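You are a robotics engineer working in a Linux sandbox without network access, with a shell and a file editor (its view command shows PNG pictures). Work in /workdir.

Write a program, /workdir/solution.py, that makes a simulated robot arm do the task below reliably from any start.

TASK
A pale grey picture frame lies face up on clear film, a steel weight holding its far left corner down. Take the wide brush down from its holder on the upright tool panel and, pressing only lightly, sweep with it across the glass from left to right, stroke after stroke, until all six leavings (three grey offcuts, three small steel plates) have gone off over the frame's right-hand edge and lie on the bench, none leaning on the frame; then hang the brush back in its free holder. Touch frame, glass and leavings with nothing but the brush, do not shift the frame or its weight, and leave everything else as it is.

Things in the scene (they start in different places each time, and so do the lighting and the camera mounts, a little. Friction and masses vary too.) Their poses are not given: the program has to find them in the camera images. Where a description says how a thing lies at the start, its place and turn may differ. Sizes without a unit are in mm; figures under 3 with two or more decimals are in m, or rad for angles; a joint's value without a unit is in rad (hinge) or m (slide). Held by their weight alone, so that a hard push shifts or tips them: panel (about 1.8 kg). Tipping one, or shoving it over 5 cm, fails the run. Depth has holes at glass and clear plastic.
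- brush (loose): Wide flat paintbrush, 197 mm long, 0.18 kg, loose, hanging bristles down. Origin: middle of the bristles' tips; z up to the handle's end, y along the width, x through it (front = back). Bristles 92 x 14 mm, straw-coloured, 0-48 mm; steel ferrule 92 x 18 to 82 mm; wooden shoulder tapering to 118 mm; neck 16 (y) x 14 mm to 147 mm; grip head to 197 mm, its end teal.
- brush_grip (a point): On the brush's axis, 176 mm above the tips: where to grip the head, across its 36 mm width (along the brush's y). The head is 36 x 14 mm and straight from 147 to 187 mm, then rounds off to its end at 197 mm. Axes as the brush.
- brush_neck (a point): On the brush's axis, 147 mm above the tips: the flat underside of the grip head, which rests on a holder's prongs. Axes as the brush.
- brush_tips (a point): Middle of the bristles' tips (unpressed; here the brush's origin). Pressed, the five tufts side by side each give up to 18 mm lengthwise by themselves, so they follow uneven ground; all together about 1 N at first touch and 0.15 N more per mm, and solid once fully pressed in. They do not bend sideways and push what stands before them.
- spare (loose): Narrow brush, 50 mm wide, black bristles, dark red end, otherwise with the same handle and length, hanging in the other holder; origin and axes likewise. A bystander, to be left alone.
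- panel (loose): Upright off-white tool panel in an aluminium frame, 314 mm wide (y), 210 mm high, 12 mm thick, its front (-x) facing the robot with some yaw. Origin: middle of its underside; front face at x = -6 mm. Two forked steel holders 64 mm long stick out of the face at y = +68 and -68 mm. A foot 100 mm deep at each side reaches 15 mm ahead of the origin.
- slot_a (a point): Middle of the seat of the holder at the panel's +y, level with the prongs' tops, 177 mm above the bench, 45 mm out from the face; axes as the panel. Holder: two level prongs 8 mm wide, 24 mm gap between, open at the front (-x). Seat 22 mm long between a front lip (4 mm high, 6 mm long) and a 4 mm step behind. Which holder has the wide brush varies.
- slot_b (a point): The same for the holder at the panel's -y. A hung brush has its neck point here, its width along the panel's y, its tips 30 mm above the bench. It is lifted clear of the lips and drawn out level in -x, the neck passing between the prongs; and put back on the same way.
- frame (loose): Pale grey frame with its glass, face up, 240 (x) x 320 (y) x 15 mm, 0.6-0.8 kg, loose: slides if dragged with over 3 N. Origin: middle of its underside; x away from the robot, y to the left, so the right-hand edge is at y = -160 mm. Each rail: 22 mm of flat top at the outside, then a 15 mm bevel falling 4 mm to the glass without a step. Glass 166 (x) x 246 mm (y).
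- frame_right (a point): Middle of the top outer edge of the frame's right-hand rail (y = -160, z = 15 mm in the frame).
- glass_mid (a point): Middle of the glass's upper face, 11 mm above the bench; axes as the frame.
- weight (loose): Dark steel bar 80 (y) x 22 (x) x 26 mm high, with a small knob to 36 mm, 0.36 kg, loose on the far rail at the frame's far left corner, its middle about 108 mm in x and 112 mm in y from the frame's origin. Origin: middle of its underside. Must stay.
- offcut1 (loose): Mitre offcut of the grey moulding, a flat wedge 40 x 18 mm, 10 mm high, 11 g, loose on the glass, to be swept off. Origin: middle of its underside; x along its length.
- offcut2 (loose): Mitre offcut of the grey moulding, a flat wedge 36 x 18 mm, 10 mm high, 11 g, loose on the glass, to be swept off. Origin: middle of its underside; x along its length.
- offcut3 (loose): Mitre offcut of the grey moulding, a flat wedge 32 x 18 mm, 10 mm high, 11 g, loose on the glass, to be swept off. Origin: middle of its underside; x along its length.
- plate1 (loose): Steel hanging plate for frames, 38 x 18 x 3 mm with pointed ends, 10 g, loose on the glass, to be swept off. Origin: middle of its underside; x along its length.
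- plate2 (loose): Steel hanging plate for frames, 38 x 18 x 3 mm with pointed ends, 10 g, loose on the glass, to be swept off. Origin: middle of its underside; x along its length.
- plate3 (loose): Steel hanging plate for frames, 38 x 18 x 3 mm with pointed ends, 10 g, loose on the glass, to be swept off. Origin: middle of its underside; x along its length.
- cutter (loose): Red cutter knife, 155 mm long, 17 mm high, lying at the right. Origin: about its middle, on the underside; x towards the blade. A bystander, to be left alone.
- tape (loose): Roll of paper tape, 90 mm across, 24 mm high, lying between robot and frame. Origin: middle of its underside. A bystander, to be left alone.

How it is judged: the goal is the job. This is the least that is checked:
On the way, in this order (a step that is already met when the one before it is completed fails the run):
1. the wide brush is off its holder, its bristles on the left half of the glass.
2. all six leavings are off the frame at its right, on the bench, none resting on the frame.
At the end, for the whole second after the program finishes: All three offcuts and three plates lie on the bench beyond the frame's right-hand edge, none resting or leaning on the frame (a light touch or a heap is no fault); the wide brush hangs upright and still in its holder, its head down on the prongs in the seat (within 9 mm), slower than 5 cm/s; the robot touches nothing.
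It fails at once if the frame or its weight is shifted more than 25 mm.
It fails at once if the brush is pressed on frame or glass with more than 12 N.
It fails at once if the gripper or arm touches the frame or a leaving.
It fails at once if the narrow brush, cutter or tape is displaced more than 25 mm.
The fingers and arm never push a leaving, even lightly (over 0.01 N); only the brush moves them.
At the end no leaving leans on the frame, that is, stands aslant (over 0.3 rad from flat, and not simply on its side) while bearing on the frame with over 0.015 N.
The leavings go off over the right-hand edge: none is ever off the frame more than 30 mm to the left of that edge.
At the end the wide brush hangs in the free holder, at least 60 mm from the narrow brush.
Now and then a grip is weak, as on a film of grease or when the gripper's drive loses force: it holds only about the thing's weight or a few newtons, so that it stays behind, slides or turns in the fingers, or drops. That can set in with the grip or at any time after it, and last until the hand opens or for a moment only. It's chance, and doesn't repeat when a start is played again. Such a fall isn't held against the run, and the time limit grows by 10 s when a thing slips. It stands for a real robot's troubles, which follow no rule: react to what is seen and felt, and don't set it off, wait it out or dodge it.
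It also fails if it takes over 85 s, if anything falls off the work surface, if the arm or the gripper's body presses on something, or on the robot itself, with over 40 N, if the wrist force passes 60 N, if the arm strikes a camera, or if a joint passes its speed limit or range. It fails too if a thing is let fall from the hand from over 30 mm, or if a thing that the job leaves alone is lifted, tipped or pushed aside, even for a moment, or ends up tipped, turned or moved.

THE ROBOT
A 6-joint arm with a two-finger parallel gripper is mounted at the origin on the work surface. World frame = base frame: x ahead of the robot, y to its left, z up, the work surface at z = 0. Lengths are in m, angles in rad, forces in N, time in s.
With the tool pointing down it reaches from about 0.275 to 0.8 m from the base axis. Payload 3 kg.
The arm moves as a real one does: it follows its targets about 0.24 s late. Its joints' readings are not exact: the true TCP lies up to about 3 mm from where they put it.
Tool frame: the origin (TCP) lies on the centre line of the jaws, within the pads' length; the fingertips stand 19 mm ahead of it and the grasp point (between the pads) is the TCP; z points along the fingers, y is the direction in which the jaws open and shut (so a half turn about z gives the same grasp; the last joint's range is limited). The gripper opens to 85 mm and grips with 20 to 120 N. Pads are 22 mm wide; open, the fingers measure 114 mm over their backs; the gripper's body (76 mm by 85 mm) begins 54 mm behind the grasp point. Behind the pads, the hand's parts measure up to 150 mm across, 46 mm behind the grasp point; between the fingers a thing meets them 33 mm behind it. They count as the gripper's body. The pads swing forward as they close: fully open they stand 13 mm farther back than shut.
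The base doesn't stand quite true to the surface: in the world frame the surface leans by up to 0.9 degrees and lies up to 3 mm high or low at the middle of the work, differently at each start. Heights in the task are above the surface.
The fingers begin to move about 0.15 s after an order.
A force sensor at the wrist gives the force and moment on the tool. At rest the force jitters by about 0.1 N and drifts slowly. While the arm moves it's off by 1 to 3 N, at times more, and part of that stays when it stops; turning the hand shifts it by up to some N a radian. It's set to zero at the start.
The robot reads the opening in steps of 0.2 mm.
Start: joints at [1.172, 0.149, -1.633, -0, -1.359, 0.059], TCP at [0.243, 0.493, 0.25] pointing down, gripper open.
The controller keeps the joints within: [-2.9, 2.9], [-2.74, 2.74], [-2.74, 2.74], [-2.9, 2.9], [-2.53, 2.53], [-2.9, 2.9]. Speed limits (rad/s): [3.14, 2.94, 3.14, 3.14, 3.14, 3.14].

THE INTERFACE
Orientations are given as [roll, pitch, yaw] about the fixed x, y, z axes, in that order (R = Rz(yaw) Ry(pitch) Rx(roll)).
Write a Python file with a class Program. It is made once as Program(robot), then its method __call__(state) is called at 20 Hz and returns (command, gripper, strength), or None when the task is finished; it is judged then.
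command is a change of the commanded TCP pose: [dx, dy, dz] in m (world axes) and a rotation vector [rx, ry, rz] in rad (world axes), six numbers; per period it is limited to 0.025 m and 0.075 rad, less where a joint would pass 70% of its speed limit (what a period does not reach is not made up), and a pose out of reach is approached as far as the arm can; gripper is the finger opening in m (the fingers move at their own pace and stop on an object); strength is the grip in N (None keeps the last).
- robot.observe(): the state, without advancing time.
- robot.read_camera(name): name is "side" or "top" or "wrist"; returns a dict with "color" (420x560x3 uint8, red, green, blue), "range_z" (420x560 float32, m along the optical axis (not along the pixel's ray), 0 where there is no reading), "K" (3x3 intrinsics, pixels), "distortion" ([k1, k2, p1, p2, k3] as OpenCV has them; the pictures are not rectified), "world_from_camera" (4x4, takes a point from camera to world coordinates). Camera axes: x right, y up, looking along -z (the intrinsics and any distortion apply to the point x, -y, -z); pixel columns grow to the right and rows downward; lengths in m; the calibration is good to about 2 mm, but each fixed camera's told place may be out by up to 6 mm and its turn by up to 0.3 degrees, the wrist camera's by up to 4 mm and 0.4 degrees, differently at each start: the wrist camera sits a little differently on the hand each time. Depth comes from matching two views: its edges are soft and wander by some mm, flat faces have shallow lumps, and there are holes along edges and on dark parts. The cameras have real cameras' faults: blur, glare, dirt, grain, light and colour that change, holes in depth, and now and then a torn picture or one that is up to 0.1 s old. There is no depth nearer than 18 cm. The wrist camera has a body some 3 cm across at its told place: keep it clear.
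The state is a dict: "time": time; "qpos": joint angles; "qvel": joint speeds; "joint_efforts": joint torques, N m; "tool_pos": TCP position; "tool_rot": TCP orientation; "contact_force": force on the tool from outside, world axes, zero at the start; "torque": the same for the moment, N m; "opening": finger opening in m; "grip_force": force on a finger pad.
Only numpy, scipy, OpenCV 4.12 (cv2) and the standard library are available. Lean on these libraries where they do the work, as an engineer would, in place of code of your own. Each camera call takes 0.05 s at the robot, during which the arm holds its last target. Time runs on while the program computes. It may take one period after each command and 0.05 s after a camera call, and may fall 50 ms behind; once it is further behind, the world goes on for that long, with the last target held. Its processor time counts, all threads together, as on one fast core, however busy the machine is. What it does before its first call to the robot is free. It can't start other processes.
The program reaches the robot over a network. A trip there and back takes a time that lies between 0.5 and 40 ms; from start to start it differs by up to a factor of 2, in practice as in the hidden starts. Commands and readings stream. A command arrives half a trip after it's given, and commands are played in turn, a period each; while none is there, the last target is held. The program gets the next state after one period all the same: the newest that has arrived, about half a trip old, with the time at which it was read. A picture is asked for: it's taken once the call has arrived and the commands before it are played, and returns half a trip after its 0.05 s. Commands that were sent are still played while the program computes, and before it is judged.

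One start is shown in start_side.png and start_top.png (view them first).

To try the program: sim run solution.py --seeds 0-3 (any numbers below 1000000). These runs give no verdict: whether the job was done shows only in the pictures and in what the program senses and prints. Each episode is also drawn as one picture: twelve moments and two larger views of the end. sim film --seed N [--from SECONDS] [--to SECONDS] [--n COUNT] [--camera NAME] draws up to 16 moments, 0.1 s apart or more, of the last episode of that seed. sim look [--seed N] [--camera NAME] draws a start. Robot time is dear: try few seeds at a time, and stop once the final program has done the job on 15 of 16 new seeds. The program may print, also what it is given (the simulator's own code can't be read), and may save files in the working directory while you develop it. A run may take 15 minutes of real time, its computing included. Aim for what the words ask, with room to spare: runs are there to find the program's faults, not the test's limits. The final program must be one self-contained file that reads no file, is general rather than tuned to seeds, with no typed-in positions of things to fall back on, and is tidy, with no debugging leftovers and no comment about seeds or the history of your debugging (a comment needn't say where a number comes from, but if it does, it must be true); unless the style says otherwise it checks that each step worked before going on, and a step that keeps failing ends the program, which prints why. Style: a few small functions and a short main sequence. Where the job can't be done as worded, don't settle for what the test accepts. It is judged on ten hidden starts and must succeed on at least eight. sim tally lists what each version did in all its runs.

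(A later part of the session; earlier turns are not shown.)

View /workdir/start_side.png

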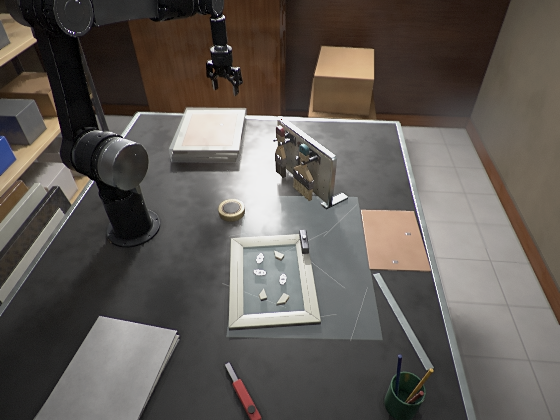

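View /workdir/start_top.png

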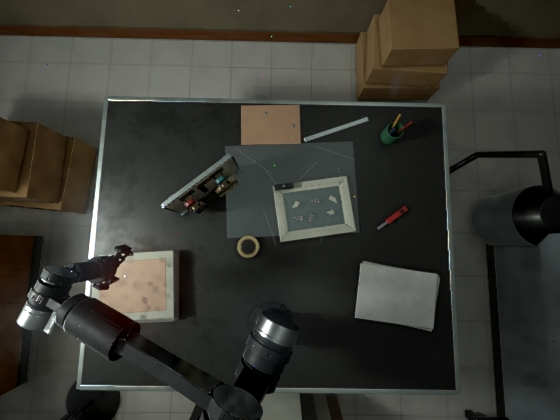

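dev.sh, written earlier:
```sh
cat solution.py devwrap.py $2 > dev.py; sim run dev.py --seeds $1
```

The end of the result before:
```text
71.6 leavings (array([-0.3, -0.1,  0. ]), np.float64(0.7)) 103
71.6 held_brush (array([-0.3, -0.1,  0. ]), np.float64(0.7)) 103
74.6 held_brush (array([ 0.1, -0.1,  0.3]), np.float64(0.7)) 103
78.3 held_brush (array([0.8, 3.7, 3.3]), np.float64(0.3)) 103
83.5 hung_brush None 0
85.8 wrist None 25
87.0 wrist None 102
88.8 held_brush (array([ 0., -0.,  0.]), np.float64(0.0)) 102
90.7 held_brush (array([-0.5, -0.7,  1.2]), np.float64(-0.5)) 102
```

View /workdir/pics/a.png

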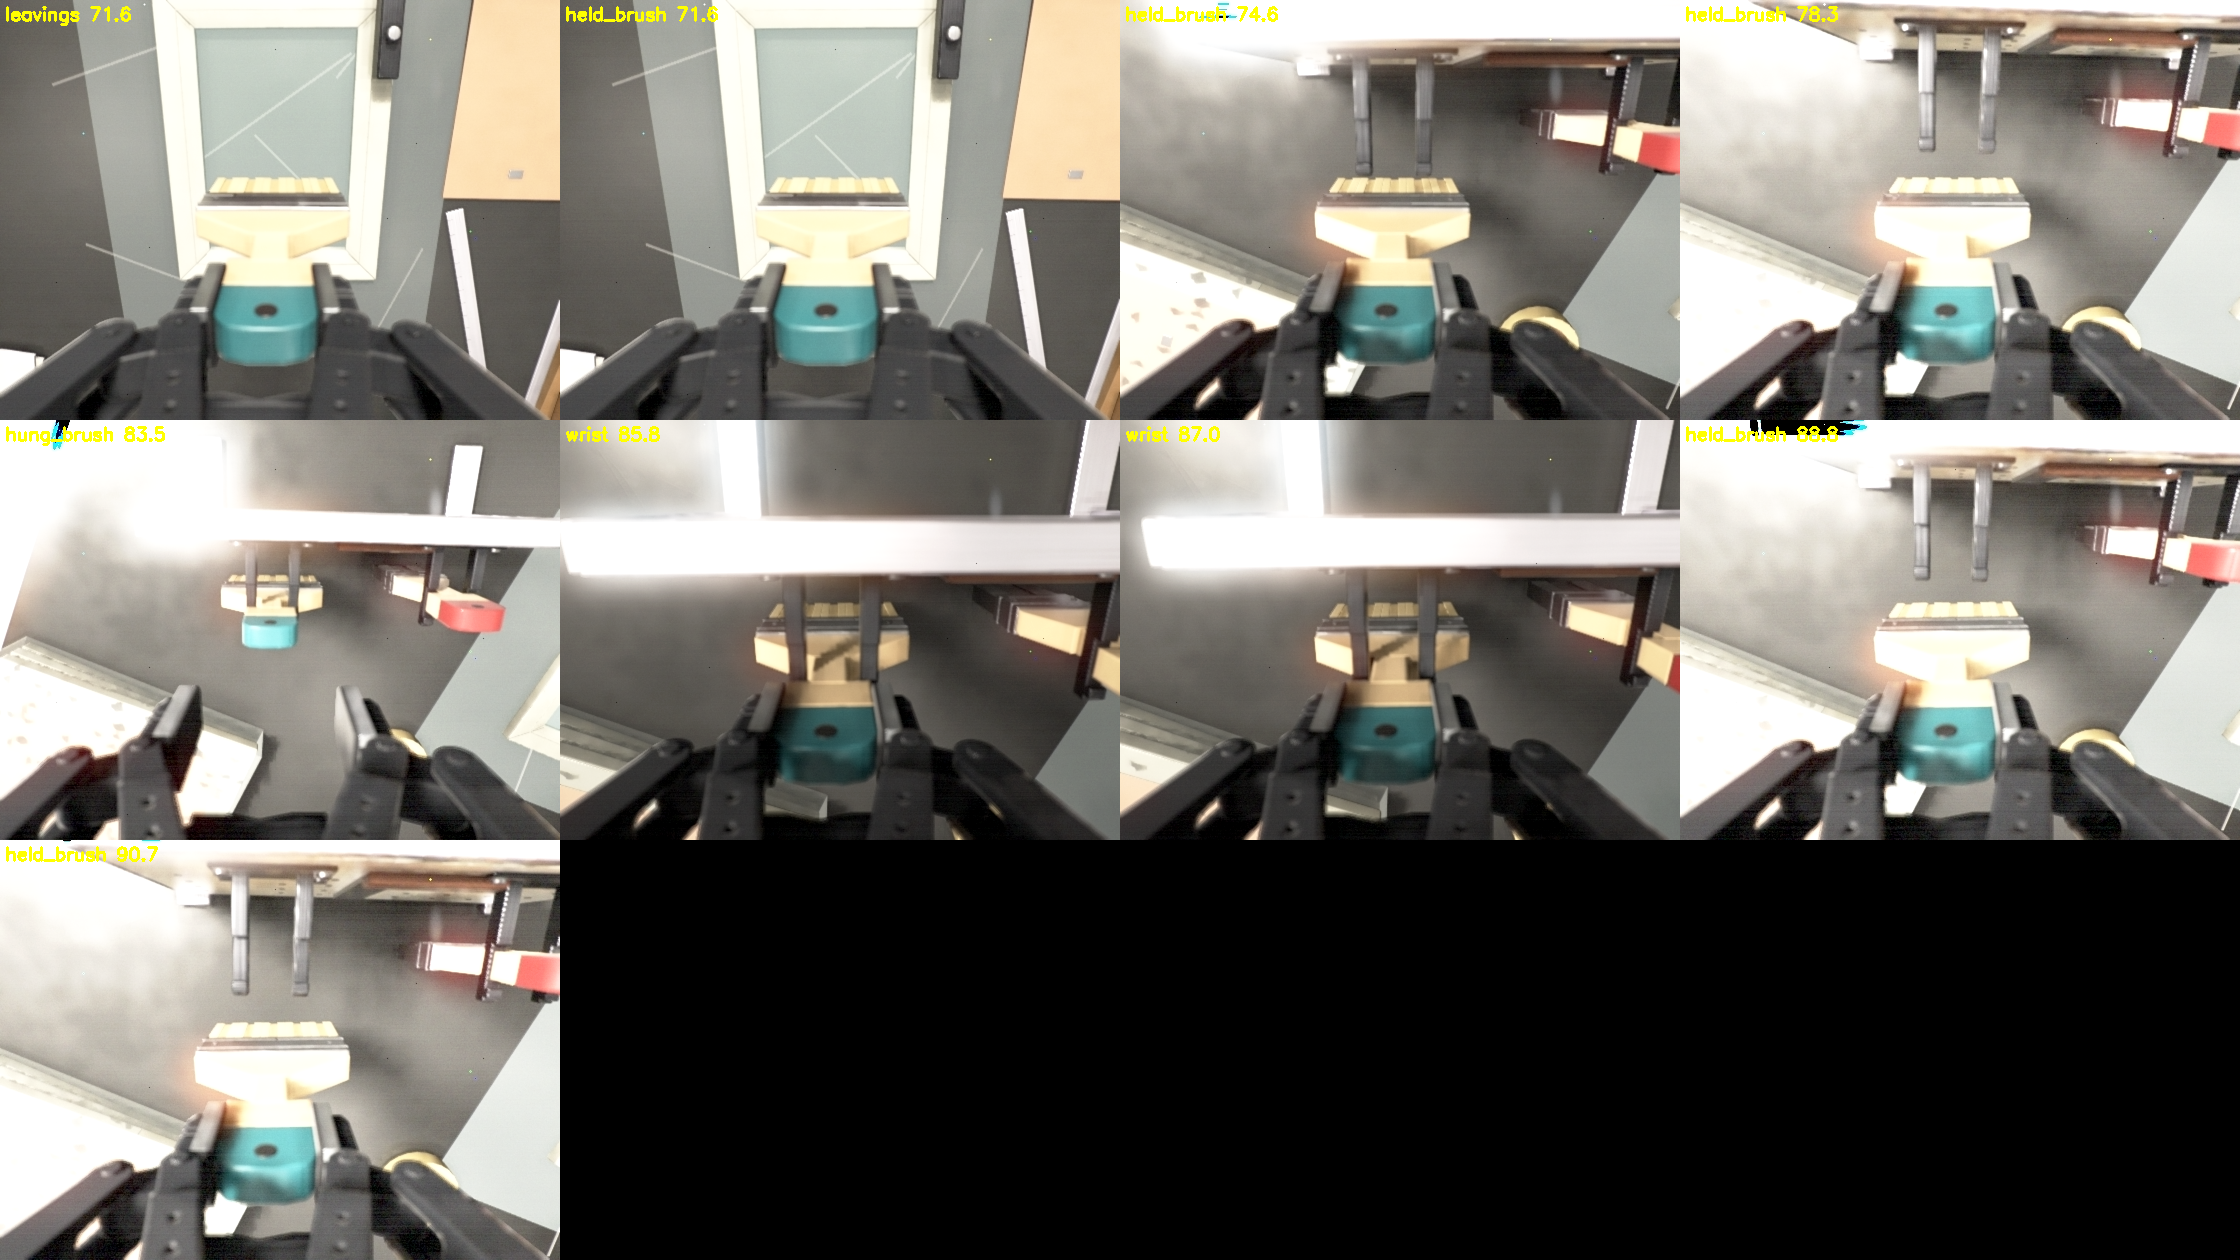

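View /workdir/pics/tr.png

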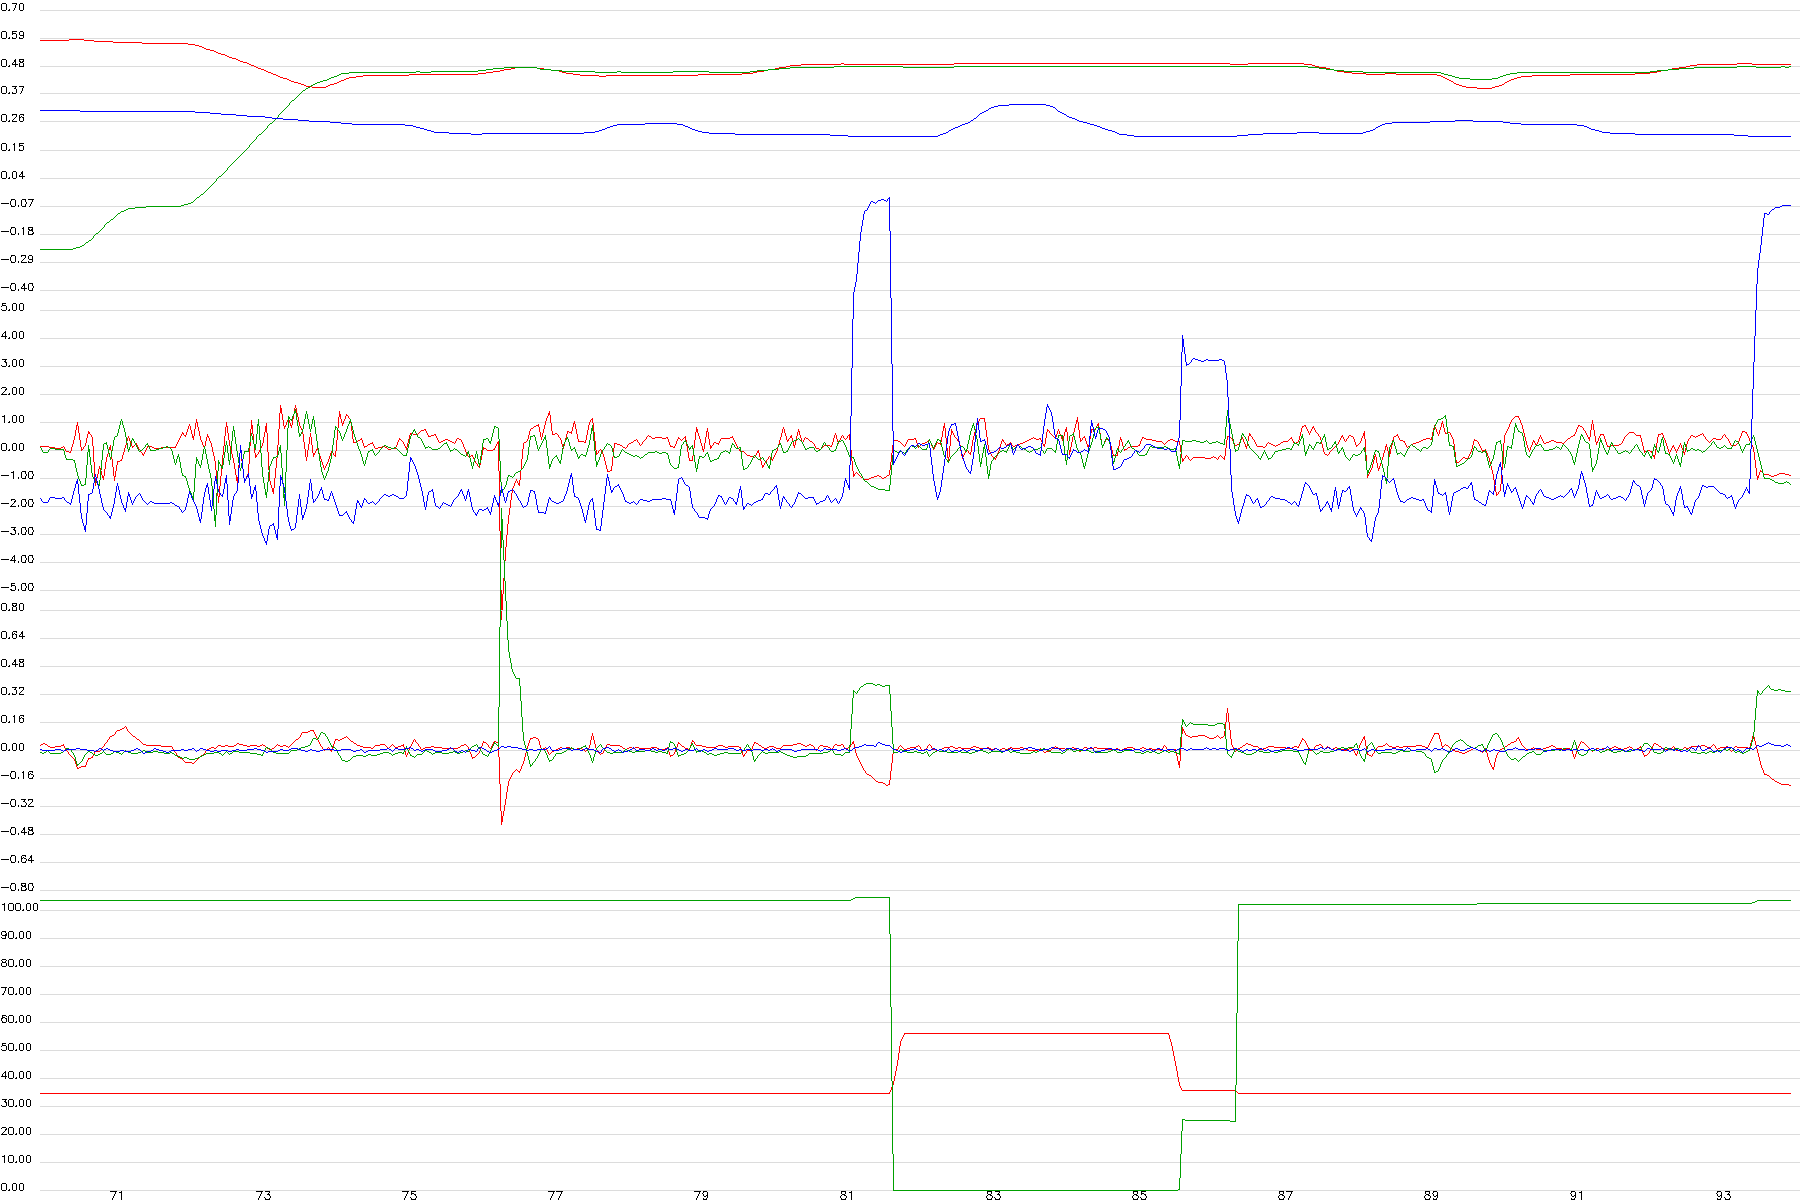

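```bash
cd /workdir && cat -n solution.py
```

```bash
cd /workdir && cat t2.py devwrap.py dev.sh verify.py; ls; ls d | wc -l; ls old fall | wc -l; sim tally | tail -30
```

```text
     1	"""Take the wide brush from its holder, sweep the leavings off the frame, hang the brush back.
     2	
     3	Poses are 4x4 matrices in the bench's own level coordinates. Steps are generators that yield one command a period.
     4	"""
     5	import cv2
     6	import numpy as np
     7	from scipy import ndimage
     8	from scipy.optimize import minimize
     9	from scipy.spatial.transform import Rotation
    10	
    11	PERIOD = 0.05
    12	QUARTER = np.pi / 2
    13	BRUSH_LENGTH, GRIP_HEIGHT, HEAD_WIDTH = 0.197, 0.176, 0.036
    14	SHOULDER_TOP, SHOULDER_SLOPE = 0.118, 0.8
    15	FRAME_HALF, RAIL_WIDTH, RAIL_TOP, GLASS_TOP = np.array([0.12, 0.16]), 0.037, 0.015, 0.011
    16	PRESS = 0.005                     # how far the bristles are pressed in on the glass
    17	STROKE_START, STROKE_END = 0.122, -0.194      # y in the frame: the glass's left end, a little past the right-hand edge
    18	FINGERTIPS = 0.019                # ahead of the TCP
    19	SWING_GRIP, SOFT_GRIP, FIRM_GRIP = 4.5, 20, 100
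    20	GRIP_SAG = 15                     # a loss of this many N marks a weak grip
    21	FINGER_STIFFNESS = 31000          # N of grip per m that the fingers are told to close beyond contact
    22	SEAT_HEIGHT = 0.03                # of a hung brush's tips above the bench
    23	LIFT = 0.013                      # of the brush above its seat, to clear the holder's lips
    24	LOOK_HEIGHT = 0.35                # of the TCP, over the panel
    25	HOVER_HEIGHT, CARRY_HEIGHT, INSPECT_HEIGHT = 0.065, 0.09, 0.13      # of the bristles' tips
    26	LEFT_VIEW, RIGHT_VIEW = -0.01, -0.177      # the brush's y in the frame for a view of either half
    27	LAST_STROKE_TIME = 65             # a stroke begun later would leave no time to hang the brush up
    28	SLIP_ALLOWANCE = 10               # s more that the job may take after a slip
    29	
    30	
    31	class Failure(Exception):
    32	    """The job cannot go on."""
    33	
    34	
    35	class Dropped(Exception):
    36	    """The brush has left the hand."""
    37	
    38	
    39	# ---------------------------------------------------------------- geometry
    40	
    41	def pose(x=0.0, y=0.0, z=0.0, yaw=0.0, pitch=0.0, roll=0.0):
    42	    T = np.eye(4)
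    43	    T[:3, :3] = Rotation.from_euler("xyz", [roll, pitch, yaw]).as_matrix()
    44	    T[:3, 3] = x, y, z
    45	    return T
    46	
    47	
    48	def local(T, points):
    49	    """The points in the coordinates of pose T."""
    50	    return (points - T[:3, 3]) @ T[:3, :3]
    51	
    52	
    53	def turn(a, b):
    54	    """Rotation vector that takes pose a to pose b."""
    55	    return Rotation.from_matrix(b[:3, :3] @ a[:3, :3].T).as_rotvec()
    56	
    57	
    58	def fit_plane(points, tolerances):
    59	    """Coefficients of z = a x + b y + c, dropping outliers at each tolerance in turn."""
    60	    A, keep = np.c_[points[:, :2], np.ones(len(points))], np.ones(len(points), bool)
    61	    for tolerance in (*tolerances, np.inf):
    62	        coefficients = np.linalg.lstsq(A[keep], points[keep, 2], rcond=None)[0]
    63	        keep = abs(A @ coefficients - points[:, 2]) < tolerance
    64	    return coefficients
    65	
    66	
    67	DOWN = pose(roll=np.pi)
    68	GRASP = pose(z=GRIP_HEIGHT) @ DOWN      # the tool seen from the brush, and the brush seen from the tool
    69	
    70	
    71	def grasp_from_above(brush, along=0.0):
    72	    """Tool pose on the head of a loose brush, the camera towards the bristles if the wrist can turn that far.
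    73	
    74	    A lying brush is taken low on its head, and with the fingertips only so that they clear what it lies on.
    75	    """
    76	    lying = 1 - brush[2, 2] ** 2
    77	    grasp = brush @ pose(z=GRIP_HEIGHT - 0.012 * lying + along)
    78	    y = -brush[:3, 1]
    79	    x = np.cross([0, 0, 1], y) / np.hypot(*y[:2])
    80	    grasp[:3, :3] = np.c_[x, y, np.cross(x, y)]
    81	    wrist_turn = np.arctan2(x[1], x[0]) - np.arctan2(grasp[1, 3], grasp[0, 3])
    82	    return grasp @ pose(z=-0.016 * lying, yaw=np.pi * (np.cos(wrist_turn - 0.4) < -0.46))
    83	
    84	
    85	def intrusion(grasp, points):
    86	    """How far the grasp must draw back for the fingertips to clear what lies beside the head."""
    87	    p = local(grasp, points)
    88	    beside = p[(abs(p[:, 0]) < 0.014) & (abs(abs(p[:, 1]) - 0.031) < 0.007), 2]
    89	    return max(FINGERTIPS + 0.003 - np.sort(beside)[10], 0) if len(beside) > 10 else 0
    90	
    91	
    92	# ---------------------------------------------------------------- seeing
    93	
    94	def cloud(picture):
    95	    """World points and white-balanced HSV colours of the pixels that have depth."""
    96	    rows, columns = np.nonzero(picture["range_z"])
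    97	    pixels = np.float32(np.c_[columns, rows])[:, None]
    98	    u, v = cv2.undistortPoints(pixels, picture["K"], np.array(picture["distortion"]))[:, 0].T
    99	    points = np.c_[u, -v, -np.ones(len(u))] * picture["range_z"][rows, columns, None]
   100	    T = picture["world_from_camera"]
   101	    sample = picture["color"][::8, ::8].reshape(-1, 3) + 1.0
   102	    balanced = cv2.transform(picture["color"], np.diag(1 / np.median(sample / sample[:, 1:2], axis=0)))
   103	    clipped = picture["color"][..., 0] > 245
   104	    balanced[clipped] = picture["color"][clipped]
   105	    return points @ T[:3, :3].T + T[:3, 3], cv2.cvtColor(balanced, cv2.COLOR_RGB2HSV)[rows, columns]
   106	
   107	
   108	def is_teal(hsv):
   109	    return (abs(hsv[:, 0].astype(int) - 92) < 14) & (hsv[:, 1] > 60) & (hsv[:, 2] > 25)
   110	
   111	
   112	def is_wood(hsv, near_head):
   113	    """Warm colours nearly as strong as those round the brush's head, since bright light washes the wood out."""
   114	    warm = abs(hsv[:, 0].astype(int) - 22) < 14
   115	    sample = hsv[warm & near_head, 1]
   116	    return warm & (hsv[:, 1] > (0.6 * np.percentile(sample, 75) if len(sample) else 255))
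   117	
   118	
   119	def find_bench(*clouds):
   120	    a, b, c = np.mean([fit_plane(p[abs(p[:, 2]) < 0.03][::5], (0.012, 0.007, 0.005)) for p in clouds], axis=0)
   121	    return pose(z=c, pitch=-a, roll=b)
   122	
   123	
   124	def find_panel(points):
   125	    """Rough pose of the panel: the best-supported upright strip within reach."""
   126	    radius = np.hypot(*points[:, :2].T)
   127	    xy = points[(points[:, 2] > 0.06) & (points[:, 2] < 0.215) & (radius > 0.3) & (radius < 0.95), :2]
   128	    strip = xy[:0]
   129	    for a, b in np.random.default_rng(0).choice(xy, (400, 2)):
   130	        length = np.linalg.norm(b - a)
   131	        if 0.1 < length < 0.3:
   132	            dx, dy = (b - a) / length
   133	            near = (abs((xy - a) @ [-dy, dx]) < 0.008) & (abs((xy - (a + b) / 2) @ [dx, dy]) < 0.28)
   134	            strip = max(strip, xy[near], key=len)
   135	    if len(strip) < 200:
   136	        return None
   137	    middle = strip.mean(0)
   138	    along, normal = np.linalg.svd(strip - middle, full_matrices=False)[2]
   139	    middle += along * np.percentile((strip - middle) @ along, [1, 99]).mean()
   140	    normal *= np.sign(normal @ middle)
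   141	    return pose(*middle, yaw=np.arctan2(normal[1], normal[0]))
   142	
   143	
   144	def outside_frame(points):
   145	    """Distance beyond the frame's outline, negative inside it."""
   146	    return (abs(points[..., :2]) - FRAME_HALF).max(-1)
   147	
   148	
   149	def find_frame(points):
   150	    """Rough pose of the frame: a ring template matched to the points at rail height."""
   151	    cell, corner, shape = 0.005, np.array([0.2, -0.5]), (140, 200)
   152	    bench_level = np.median(points[abs(points[:, 2]) < 0.02, 2])
   153	    xy = points[abs(points[:, 2] - bench_level - RAIL_TOP) < 0.009, :2]
   154	    grid = np.float32(np.histogram2d(*xy.T, shape, np.c_[corner, corner + cell * np.array(shape)])[0] > 0)
   155	    offsets = np.moveaxis(np.mgrid[-48:49, -48:49], 0, -1) * cell
   156	    best, frame = 0.4, None
   157	    for yaw in np.arange(-0.6, 0.6, 0.03):
   158	        off_rail = abs(outside_frame(offsets @ pose(yaw=yaw)[:2, :2]) + RAIL_WIDTH / 2) / RAIL_WIDTH
   159	        template = np.float32(np.select([off_rail < 0.5, off_rail < 1], [1, -1]))
   160	        score = cv2.filter2D(grid, -1, template / (template > 0).sum(), borderType=cv2.BORDER_CONSTANT)
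   161	        if score.max() > best:
   162	            best = score.max()
   163	            frame = pose(*corner + cell * (np.array(np.unravel_index(score.argmax(), shape)) + 0.5), yaw=yaw)
   164	    return frame
   165	
   166	
   167	def refine_frame(points, frame):
   168	    """The frame's pose fitted to a close view of its rails."""
   169	    p = local(frame, points)
   170	    p = p[(abs(outside_frame(p) + RAIL_WIDTH / 2) < 0.04) & (abs(p[:, 2] - RAIL_TOP) < 0.012)]
   171	    if len(p) < 2000:
   172	        return None
   173	    rail = p[abs(p[:, 2] - np.median(p[:, 2])) < 0.006]
   174	    rail = rail[::len(rail) // 3000 + 1]
   175	
   176	    def shift(v):
   177	        return pose(v[0] / 1000, v[1] / 1000, yaw=v[2] / 200)
   178	
   179	    def misfit(v):
   180	        off_middle = abs(outside_frame(local(shift(v), rail)) + RAIL_WIDTH / 2)
   181	        return 1000 * np.clip(off_middle - 0.016, 0, 0.006).mean() + 1e-4 * v @ v
   182	
   183	    simplex = np.vstack([np.zeros(3), 5 * np.eye(3)])
   184	    found = shift(minimize(misfit, simplex[0], method="Nelder-Mead",
   185	                           options={"initial_simplex": simplex, "xatol": 0.1, "fatol": 0.01}).x)
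   186	    top = rail[abs(outside_frame(local(found, rail)) + 0.011) < 0.008, 2]
   187	    return frame @ found @ pose(z=np.median(top) - RAIL_TOP)
   188	
   189	
   190	def find_leavings(points, frame, least_y):
   191	    """Boxes (x0, y0, x1, y1) in the frame round whatever lies on it or stands high against its right-hand edge."""
   192	    p = local(frame, points)
   193	    on_weight = (p[:, 0] > 0.088) & (p[:, 1] > 0.06)
   194	    p = p[(outside_frame(p) < 0.012) & (p[:, 1] > least_y) & (p[:, 2] < 0.045) & ~on_weight]
   195	    out = outside_frame(p)
   196	    a, b, c = fit_plane(p[abs(out + 0.011) < 0.008], (0.003, 0.0015))
   197	    height = p[:, 2] - p[:, :2] @ [a, b] - c + RAIL_TOP
   198	    on_rails = (out < -0.002) & (height > np.interp(out, [-RAIL_WIDTH, -0.022], [GLASS_TOP, RAIL_TOP]) + 0.0018)
   199	    on_glass = (out < -RAIL_WIDTH - 0.004) & (height > GLASS_TOP)
   200	    leaning = (abs(p[:, 1] + FRAME_HALF[1] + 0.0045) < 0.002) & (height > 0.012)
   201	    cell, corner = 0.002, -FRAME_HALF - 0.012
   202	    boxes = []
   203	    for chosen, least_cells in ((on_rails | on_glass, 30), (leaning, 6)):
   204	        grid = np.zeros(np.int32(-2 * corner / cell) + 1, bool)
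   205	        grid[tuple(np.int32((p[chosen, :2] - corner) / cell).T)] = True
   206	        labels = ndimage.label(ndimage.binary_opening(grid, np.ones((2, 2))))[0]
   207	        for label, (x, y) in enumerate(ndimage.find_objects(labels), 1):
   208	            if (labels[x, y] == label).sum() >= least_cells:
   209	                boxes.append(np.tile(corner, 2) + cell * np.array([x.start, y.start, x.stop, y.stop]))
   210	    return boxes
   211	
   212	
   213	def find_hung_brush(points, hsv, panel):
   214	    """Pose of the wide brush in its holder: place from its teal end, yaw from the panel's top edge."""
   215	    p = local(panel, points)
   216	    edge = p[(abs(p[:, 0]) < 0.025) & (abs(p[:, 1]) < 0.17) & (p[:, 2] > 0.18)]
   217	    if len(edge) < 1000:
   218	        return None
   219	    level = np.percentile(edge[:, 2], 70)
   220	    edge = edge[abs(edge[:, 2] - level) < 0.004]
   221	    end = p[is_teal(hsv) & (p[:, 2] > level) & (abs(p[:, 0] + 0.055) < 0.035) & (abs(p[:, 1]) < 0.12)]
   222	    if len(end) < 150:
   223	        return None
   224	    top = np.percentile(end[:, 2], 90)
   225	    end = p[(np.linalg.norm(p[:, :2] - np.median(end[:, :2], 0), axis=1) < 0.028) & (p[:, 2] > top - 0.01)]
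   226	    x, y = np.percentile(end[:, :2], [2, 98], axis=0).mean(0)
   227	    return panel @ pose(x, y, top - BRUSH_LENGTH, yaw=-np.polyfit(edge[:, 1], edge[:, 0], 1)[0])
   228	
   229	
   230	def find_held_brush(points, tool, panel):
   231	    """Pose of the brush in the tool, from its broad face and the slopes of its shoulder."""
   232	    x, y, z = local(panel, points).T
   233	    on_panel = (abs(y) < 0.19) & (x < 0.12) & (x > np.where(z > 0.162, -0.078, -0.03))
   234	    p = local(tool, points[(z > 0.055) & ~on_panel])
   235	    p = p[(abs(p[:, 1]) < 0.05) & (np.hypot(p[:, 0], p[:, 2]) < 0.2)]
   236	    if len(p) < 800:
   237	        return None
   238	    line = np.float32(p[::4, [0, 2]])
   239	    for tolerance in (0.02, 0.008, 0.004):
   240	        dx, dz, x, z = cv2.fitLine(line, cv2.DIST_L1, 0, 0.01, 0.01).ravel()
   241	        line = line[abs((line - [x, z]) @ [dz, -dx]) < tolerance]
   242	    brush = pose(x, 0, z, pitch=np.arctan2(dx * np.sign(dz), abs(dz))) @ pose(x=-0.008) @ DOWN
   243	    for tolerance in (0.006, 0.003):
   244	        x, y, z = local(brush, p).T
   245	        slopes = [(abs(x) < 0.012) & (abs(y - side) < 0.012) for side in (-0.027, 0.027)]
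   246	        if min(side.sum() for side in slopes) < 60:
   247	            return None
   248	        low, high = (np.percentile((z + SHOULDER_SLOPE * (abs(y) - 0.008))[side], 85) for side in slopes)
   249	        brush = brush @ pose(0, (high - low) / 2 / SHOULDER_SLOPE, (high + low) / 2 - SHOULDER_TOP)
   250	        x, y, z = local(brush, p).T
   251	        x = x - np.interp(z, [0.04, 0.055, 0.08, 0.084], [0.007, 0.009, 0.009, 0.007])
   252	        face = (abs(x) < tolerance) & (z > 0.005) & (abs(y) < np.interp(z, [0.082, 0.114], [0.042, 0.006]))
   253	        if face.sum() < 100:
   254	            return None
   255	        pitch, offset = np.polyfit(z[face], x[face], 1)
   256	        brush = brush @ pose(offset, pitch=pitch)
   257	    return brush
   258	
   259	
   260	def find_fallen_brush(points, hsv):
   261	    """Pose of the loose brush, lying or standing: from its teal end towards most of its wood. Its x is upward."""
   262	    raised = (points[:, 2] > 0.007) & (points[:, 2] < 0.25)
   263	    teal = points[raised & is_teal(hsv)]
   264	    if len(teal) < 60:
   265	        return None
   266	    end = max((teal[np.linalg.norm(teal - point, axis=1) < 0.03] for point in teal[::len(teal) // 40]), key=len)
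   267	    middle = end.mean(0)
   268	    distance = np.linalg.norm(points - middle, axis=1)
   269	    in_range = raised & (distance < 0.195) & (points[:, 2] > middle[2] - 0.13)
   270	    wood = points[in_range & is_wood(hsv, in_range & (distance < 0.045))] - middle
   271	    blade = wood[np.linalg.norm(wood, axis=1) > 0.07]
   272	    if len(end) < 60 or len(blade) < 100:
   273	        return None
   274	
   275	    def within_outline(direction):
   276	        along = wood @ direction / np.linalg.norm(direction)
< truncated lines 277-374 >
...   def settle(self):
   375	        """Wait for the arm to stop, and take up any motion that the controller left out."""
   376	        yield from self.wait(0.55 - self.resting)
   377	        tool = self.tool()
   378	        if np.linalg.norm((tool - self.target)[:3, 3]) > 0.01 or np.linalg.norm(turn(tool, self.target)) > 0.04:
   379	            self.target = tool
   380	
   381	    def upward_force(self):
   382	        readings = []
   383	        for _ in range(5):
   384	            yield from self.wait(PERIOD)
   385	            readings.append(self.state["contact_force"][2])
   386	        return np.mean(readings)
   387	
   388	    def move(self, goal, speed=0.33, force_limit=None):
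   389	        """Straight move of the tool, ramped at both ends.
   390	
   391	        Given a force limit, it stops and returns False if the wrist force changes by that much or the grip sags.
   392	        """
   393	        start, force, grip = self.target, self.state["contact_force"], self.state["grip_force"]
   394	        way, rotation = (goal - start)[:3, 3], turn(start, goal)
   395	        duration = max(np.linalg.norm(way) / speed, np.linalg.norm(rotation) / 1.25)
   396	        if duration < 0.005:
   397	            return True
   398	        pace = np.convolve(np.ones(int(duration / PERIOD) + 1), np.ones(6))
   399	        for share in np.cumsum(pace) / pace.sum():
   400	            if force_limit and (np.linalg.norm(self.state["contact_force"] - force) > force_limit
   401	                                or self.state["grip_force"] < grip - GRIP_SAG):
   402	                return False
   403	            target = pose(*start[:3, 3] + share * way)
   404	            target[:3, :3] = Rotation.from_rotvec(share * rotation).as_matrix() @ start[:3, :3]
   405	            yield self.command(target)
   406	        return True
   407	
   408	    def rise(self, height):
   409	        yield from self.move(pose(z=max(height - self.target[2, 3], 0)) @ self.target)
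   410	
   411	    def carry(self, brush, speed=0.33, force_limit=None):
   412	        return (yield from self.move(brush @ np.linalg.inv(self.held), speed, force_limit))
   413	
   414	    def travel(self, goal):
   415	        """Carry the brush to the goal, passing well in front of the panel."""
   416	        yield from self.rise(CARRY_HEIGHT + GRIP_HEIGHT)
   417	        for end in (self.target @ self.held, goal):
   418	            x, _, z = local(self.panel, end[:3, 3])
   419	            yield from self.carry(pose(*self.panel[:3, :3] @ [min(-0.15 - x, 0), 0, max(CARRY_HEIGHT - z, 0)]) @ end)
   420	        yield from self.carry(goal)
   421	
   422	    def look(self, camera="wrist"):
   423	        points, hsv = cloud(self.robot.read_camera(camera))
   424	        error = self.tool()[:3, :3] @ self.camera_error if camera == "wrist" else 0
   425	        return local(self.bench, points) - error, hsv
   426	
   427	    def see(self, find, what=None, camera="wrist"):
   428	        """Apply find to fresh pictures until it succeeds. It is fatal not to see a thing that is named."""
   429	        yield from self.settle()
   430	        for _ in range(4):
   431	            found = find(*self.look(camera))
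   432	            if found is not None:
   433	                return found
   434	            yield from self.wait(0.1)
   435	        if what:
   436	            raise Failure(f"cannot see {what}")
   437	
   438	    def see_hung_brush(self, what=None):
   439	        return (yield from self.see(lambda points, hsv: find_hung_brush(points, hsv, self.panel), what))
   440	
   441	    def is_grip_firm(self):
   442	        return self.state["grip_force"] > FIRM_GRIP - GRIP_SAG
   443	
   444	    def check_grip(self):
   445	        """Measure how the brush sits in the hand; True if it is fit to sweep with."""
   446	        self.held = yield from self.see(lambda points, _: find_held_brush(points, self.tool(), self.panel),
   447	                                        "the brush in the hand")
   448	        slid, turned = np.linalg.norm((self.held @ GRASP)[:3, 3]), np.linalg.norm(turn(self.held, GRASP))
   449	        return slid < 0.009 and turned < 0.17 and self.is_grip_firm()
   450	
   451	    def close_on_brush(self, grasp):
   452	        """Come down on the head and grip it softly: the pads swing forward and would press it down."""
   453	        yield from self.move(pose(z=0.05) @ grasp)
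   454	        yield from self.move(grasp, 0.1)
   455	        yield from self.settle()
   456	        self.opening = 0.0
   457	        yield from self.wait(0.5)
   458	
   459	    def let_go(self):
   460	        self.held = None
   461	        self.opening, self.strength = HEAD_WIDTH + 0.02, SOFT_GRIP
   462	        yield from self.wait(0.45)
   463	
   464	    # ---- finding things
   465	
   466	    def survey(self):
   467	        """Locate bench, frame and panel roughly, in the fixed cameras."""
   468	        self.bench = find_bench(self.look("top")[0], self.look("side")[0])
   469	        self.target = self.tool()
   470	        self.frame = yield from self.see(lambda points, _: find_frame(points), "the frame", "top")
   471	        self.panel = yield from self.see(lambda points, _: find_panel(points), "the panel", "top")
   472	
   473	    def locate_brush(self):
   474	        """Two close views of the brush, a quarter turn apart, give its place and the wrist camera's mounting error."""
   475	        yield from self.rise(LOOK_HEIGHT)
   476	        for _ in range(3):
   477	            first_view = self.panel @ pose(-0.05, 0, LOOK_HEIGHT, QUARTER) @ DOWN
   478	            yield from self.move(first_view)
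   479	            first = yield from self.see_hung_brush("the wide brush")
   480	            view = first @ pose(z=LOOK_HEIGHT - first[2, 3]) @ DOWN
   481	            yield from self.move(view)
   482	            second = yield from self.see_hung_brush("the wide brush")
   483	            error = np.linalg.solve((view - first_view)[:2, :2], (second - first)[:2, 3])
   484	            if np.linalg.norm(error) < 0.008:
   485	                break
   486	        else:
   487	            raise Failure("the views of the wide brush do not agree")
   488	        self.camera_error[:2] = error
   489	        drop = pose(z=SEAT_HEIGHT - second[2, 3])        # the wrist camera tells the bench's height best
   490	        self.bench, self.target = self.bench @ np.linalg.inv(drop), drop @ self.target
   491	        self.seat = self.hanging = drop @ pose(*-view[:3, :3] @ self.camera_error) @ second
   492	
   493	    # ---- the holder
   494	
   495	    def take_brush(self):
   496	        """Lift the brush and draw it out; False if it did not come along."""
   497	        grasp = self.hanging @ GRASP
   498	        self.opening = HEAD_WIDTH + 0.02
   499	        yield from self.close_on_brush(grasp)
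   500	        before = self.robot.read_camera("wrist")
   501	        yield from self.move(pose(z=LIFT) @ grasp, 0.06)
   502	        self.strength = FIRM_GRIP
   503	        yield from self.settle()
   504	        if abs(head_shift(before, self.robot.read_camera("wrist"))) > 4 or not self.is_grip_firm():
   505	            print("The grip did not hold in the holder.")
   506	            yield from self.leave_in_holder()
   507	            return False
   508	        self.held, self.hanging = GRASP, None
   509	        yield from self.carry(self.seat @ pose(-0.045, 0, LIFT), 0.08)
   510	        return True
   511	
   512	    def hang_brush(self):
   513	        """Hang the brush up, however it sits in the hand."""
   514	        yield from self.rise(CARRY_HEIGHT + GRIP_HEIGHT)
   515	        yield from self.check_grip()
   516	        yield from self.travel(self.seat @ pose(-0.05, 0, 0.05))
   517	        for _ in range(3):
   518	            yield from self.check_grip()
   519	            yield from self.carry(self.seat @ pose(-0.045, 0, LIFT), 0.1)
   520	            yield from self.wait(0.3)
   521	            if (yield from self.carry(self.seat @ pose(-0.001, 0, LIFT), 0.06, 5)):
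   522	                break
   523	            yield from self.carry(self.seat @ pose(-0.05, 0, LIFT), 0.06)
   524	            yield from self.carry(self.seat @ pose(-0.05, 0, 0.05))
   525	        else:
   526	            raise Failure("the brush does not go into its holder")
   527	        yield from self.carry(self.seat @ pose(-0.001, 0, 0.002), 0.03, 5)
   528	        yield from self.settle()
   529	        yield from self.leave_in_holder()
   530	
   531	    def leave_in_holder(self):
   532	        """Let go, draw back and see where the brush hangs."""
   533	        yield from self.let_go()
   534	        yield from self.move(self.target @ pose(z=-0.05))
   535	        yield from self.move(self.seat @ pose(z=0.13) @ GRASP)
   536	        self.hanging = yield from self.see_hung_brush()
   537	
   538	    def is_seated(self):
   539	        return self.hanging is not None and (abs(local(self.seat, self.hanging[:3, 3])) < [0.007, 0.006, 0.003]).all()
   540	
   541	    # ---- sweeping
   542	
   543	    def over_frame(self, x, y, z):
   544	        return self.frame @ pose(x, y, z, yaw=QUARTER)
   545	
   546	    def inspect(self, y):
   547	        """Look at the part of the frame to the left of y; returns the leavings there."""
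   548	        def examine(points, _):
   549	            frame = refine_frame(points, self.frame)
   550	            return None if frame is None else (frame, find_leavings(points, frame, y - 0.02))
   551	
   552	        yield from self.carry(self.over_frame(0, y, INSPECT_HEIGHT))
   553	        self.frame, leavings = yield from self.see(examine, "the frame")
   554	        return leavings
   555	
   556	    def stroke(self, x, y):
   557	        """One stroke from (x, y) out over the right-hand edge; False if the grip or the force is amiss."""
   558	        yield from self.carry(self.over_frame(x, y, HOVER_HEIGHT))
   559	        if not (yield from self.check_grip()):
   560	            return False
   561	        held, z = self.held, GLASS_TOP - PRESS
   562	        free = yield from self.upward_force()
   563	        good = yield from self.carry(self.over_frame(x, y, z), 0.08, 5)
   564	        yield from self.wait(0.3)
   565	        press = (yield from self.upward_force()) - free
   566	        if good and press < 0.8:
   567	            z -= 0.003
   568	            yield from self.carry(self.over_frame(x, y, z), 0.08)
   569	        good = good and press < 5 and (yield from self.carry(self.over_frame(x, STROKE_END, z), 0.18, 8))
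   570	        yield from self.rise(HOVER_HEIGHT + GRIP_HEIGHT)
   571	        return good and (yield from self.check_grip()) and np.linalg.norm(turn(held, self.held)) < 0.07
   572	
   573	    def sweep(self):
   574	        """Full strokes, then strokes aimed at what is left. Breaks off when the brush has to be gripped anew."""
   575	        yield from self.travel(self.over_frame(0, LEFT_VIEW, INSPECT_HEIGHT))
   576	        yield from self.inspect(LEFT_VIEW)
   577	        while self.lanes:
   578	            if not (yield from self.stroke(self.lanes[0], STROKE_START)):
   579	                return
   580	            self.lanes.pop(0)
   581	        for strokes_left in range(4, -1, -1):
   582	            leavings = (yield from self.inspect(RIGHT_VIEW)) + (yield from self.inspect(LEFT_VIEW))
   583	            if not leavings or not strokes_left or self.state["time"] > self.last_stroke_time:
   584	                self.remaining = len(leavings)
   585	                return
   586	            x0, _, x1, y1 = max(leavings, key=lambda box: box[3])
   587	            y = np.clip(y1 + 0.03, -0.1, 0.145)
   588	            beside_weight = y > 0.05
   589	            if not (yield from self.stroke(np.clip((x0 + x1) / 2, -0.09, 0.04 if beside_weight else 0.09), y)):
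   590	                return
   591	
   592	    # ---- a dropped brush
   593	
   594	    def note_drop(self):
   595	        """Open the hand; a brush lost at the holder may have been caught by its prongs."""
   596	        print("The brush has dropped.")
   597	        self.last_stroke_time = LAST_STROKE_TIME + SLIP_ALLOWANCE
   598	        if np.linalg.norm(local(self.seat, self.target[:3, 3])[:2]) < 0.07:
   599	            yield from self.leave_in_holder()
   600	        else:
   601	            yield from self.let_go()
   602	
   603	    def search_brush(self):
   604	        """The loose brush's pose, from high above the place where it was lost."""
   605	        x, y = self.target[:2, 3]
   606	        yield from self.rise(0.42)
   607	        for ahead in (-0.03, -0.16, 0.12):
   608	            reach = np.clip(np.hypot(x, y) + ahead, 0.33, 0.7)
   609	            yield from self.move(pose(yaw=np.arctan2(y, x)) @ pose(reach, 0, 0.42) @ DOWN)
   610	            brush = yield from self.see(find_fallen_brush)
   611	            if brush is not None:
   612	                return brush
   613	        raise Failure("cannot find the dropped brush")
   614	
   615	    def pick_up_brush(self):
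   616	        """Grip the loose brush's head from above, where there is most room for the fingers, and raise it."""
   617	        view = grasp_from_above((yield from self.search_brush()), -0.06)
   618	        yield from self.move(pose(z=0.3 - view[2, 3]) @ view)
   619	        brush, points = (yield from self.see(find_fallen_brush, "the dropped brush")), self.look()[0]
   620	        grasp = min((grasp_from_above(brush, along) for along in (0, 0.007, 0.014)),
   621	                    key=lambda candidate: intrusion(candidate, points))
   622	        draw_back = intrusion(grasp, points)
   623	        if draw_back > 0.007:
   624	            raise Failure("no room for the fingers beside the dropped brush")
   625	        yield from self.close_on_brush(grasp @ pose(z=-draw_back))
   626	        self.held = np.linalg.inv(self.target) @ brush
   627	        yield from self.swing_upright(brush)
   628	
   629	    def swing_upright(self, brush):
   630	        """Raise the head in an arc over the tips, clear of the panel, in a grip so light that the brush turns in it."""
   631	        grasp, head = self.target, brush[:3, 2] * GRIP_HEIGHT
   632	        yield from self.move(pose(z=0.015) @ grasp, 0.06)
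   633	        self.opening, self.strength = self.state["opening"], SWING_GRIP
   634	        yield from self.wait(0.7)
   635	        x, y, _ = local(self.panel, brush[:3, 3])
   636	        aside = self.panel[:3, 0] * min(-0.11 - x, 0) * (abs(y) < 0.22)
   637	        for share in (0.5, 1):
   638	            way = (1 - share) * brush[:3, 2] + [0, 0, share]
   639	            way *= (GRIP_HEIGHT + 0.02 * share) / np.linalg.norm(way)
   640	            yield from self.move(pose(*way - head + share * aside) @ grasp, 0.13)
   641	        yield from self.settle()
   642	        self.opening, self.strength = 0.0, FIRM_GRIP
   643	        yield from self.wait(0.3)
```

```text
from solution import *
import pickle,glob,time
def tl(st): r,p,y=st['tool_rot']; return pose(*st['tool_pos'],y,p,r)
for f in sorted(glob.glob('*/b_*'))[-12:]:
    L,tr=pickle.load(open(f,'rb'))
    if 'bench' not in L[0]: continue
    out=[]
    for d in L:
        if d['tag']!='held_brush': continue
        B=d['bench']; tool=np.linalg.inv(B)@tl(d['st']); P=local(B,cloud(d['wrist'])[0])-tool[:3,:3]@d['err']; H=find_held_brush(P,tool,d['panel'])
        out.append('None' if H is None else '%.1f,%.1f/%.1f'%(*(H@GRASP)[[0,2],3]*1000,np.degrees(turn(GRASP,H))[1]))
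    print(f[-10:],*out)

import pickle, time, traceback
def _p(T): return None if T is None else np.round(np.r_[T[:3,3]*1000,np.degrees(Rotation.from_matrix(T[:3,:3]).as_euler('xyz'))],1).tolist()
class _R:
    def __init__(s,r,p): s.r=r; s.p=p
    def read_camera(s,n):
        pic=s.r.read_camera(n); p=s.p
        p._log.append({n:pic,'st':p.state,'tag':n,**{k:getattr(p,k,None) for k in ('bench','frame','held','seat','panel')},'err':p.camera_error.copy()}); return pic
    def observe(s): return s.r.observe()
_cur=[None]
def _wrap(name,fmt):
    f=globals()[name]
    def g(*a,**k):
        r=f(*a,**k); p=_cur[0]; p._log[-1]['tag']=name[5:]; print('%.1f'%p.state['time'],name,fmt(r)); return r
    globals()[name]=g
for _n in ('find_held_brush','find_hung_brush','refine_frame','find_fallen_brush'):
    if _n in globals(): _wrap(_n,_p)
_wrap('find_leavings',lambda r:[np.round(b*1000).astype(int).tolist() for b in r])
_Base=Program
class Program(_Base):
    def __init__(s,r):
        s._log=[]; s._tr=[]; _cur[0]=s; _Base.__init__(s,_R(r,s))
    def hook(s,r): return r
    def __call__(s,st):
        try: r=_Base.__call__(s,st)
        except Exception: print(traceback.format_exc()); r=None
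        s._tr.append(np.r_[st['time'],st['tool_pos'],(s.bench@s.target)[:3,3],st['contact_force'],st['torque'],st['opening'],st['grip_force'],st['qpos'],st['tool_rot']])
        if r is None or st['time']>84.5 and getattr(s,'cut',0) or st['time']>94:
            n='/workdir/d/b_%d.pkl'%int(time.time()*1000); print(n); pickle.dump((s._log,np.array(s._tr)),open(n,'wb')); return None
        return s.hook(r)
cat solution.py devwrap.py $2 > dev.py; sim run dev.py --seeds $1
import sys,subprocess,glob,cv2,numpy as np,os
ims=[]
for a in sys.argv[1:]:
    s,t=a.split(':'); t=float(t)
    o=subprocess.run(['sim','film','--seed',s,'--from',str(t),'--to',str(t+.1),'--n','1','--camera','wrist'],capture_output=True,text=True).stdout.split()[-1]
    w=cv2.imread(o); w=cv2.resize(w[:,:w.shape[1]//2],(1120,840))[100:400,280:840]
    f=cv2.imread(max(glob.glob('pics/film_*_%s.png'%s),key=os.path.getmtime))
    im=np.vstack([w,np.hstack([f[760:960,130:410],cv2.resize(f[810:970,790:1014],(280,200))])]); cv2.putText(im,s,(5,25),0,.8,(0,255,255),2); ims.append(im)
import show; show.sheet(ims,'pics/a.png',4)
body.py
d
dev.py
dev.sh
devwrap.py
drop.py
fall
fv.py
grab.py
h.py
h2.py
h3.py
insp.py
kin.py
lib.py
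old
pics
show.py
solution.py
start_side.png
start_top.png
t.py
t2.py
v.py
verify.py
viz.py
6
36
versions 1-8: 23 runs
version 9, dev.py: 4 runs, on seeds 12-15; peak wrist force 8 N, highest fall 94 mm, largest shift of a thing to be left alone 2 mm
version 10, dev.py: 4 runs, on seeds 16-19; peak wrist force 10 N, highest fall 87 mm, largest shift of a thing to be left alone 1 mm
version 11, dev.py: 3 runs, on seeds 16,19,21; peak wrist force 7 N, highest fall 98 mm, largest shift of a thing to be left alone 1 mm
version 12, solution.py: 16 runs, on seeds 100-115; peak wrist force 5 N, highest fall 6 mm, largest shift of a thing to be left alone 1 mm
version 13, dev.py: 1 runs, on seeds 120; peak wrist force 4 N, highest fall 2 mm, largest shift of a thing to be left alone 0 mm
version 14, dev.py: 1 runs, on seeds 121; peak wrist force 5 N, highest fall 4 mm, largest shift of a thing to be left alone 1 mm
version 15, dev.py: 2 runs, on seeds 120,122; peak wrist force 7 N, highest fall 23 mm, largest shift of a thing to be left alone 2 mm
version 16, dev.py: 1 runs, on seeds 120; peak wrist force 4 N, highest fall 3 mm, largest shift of a thing to be left alone 0 mm
version 17, solution.py: 6 runs, on seeds 200-205; peak wrist force 5 N, highest fall 4 mm, largest shift of a thing to be left alone 0 mm
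version 18, dev.py: 1 runs, on seeds 203; peak wrist force 1 N, highest fall 0 mm, largest shift of a thing to be left alone 0 mm
version 19, v.py: 16 runs, on seeds 203,300-314; peak wrist force 1 N, highest fall 0 mm, largest shift of a thing to be left alone 0 mm
version 20, dev.py: 1 runs, on seeds 120; peak wrist force 9 N, highest fall 92 mm, largest shift of a thing to be left alone 11 mm
The program as it stands hasn't run.
```

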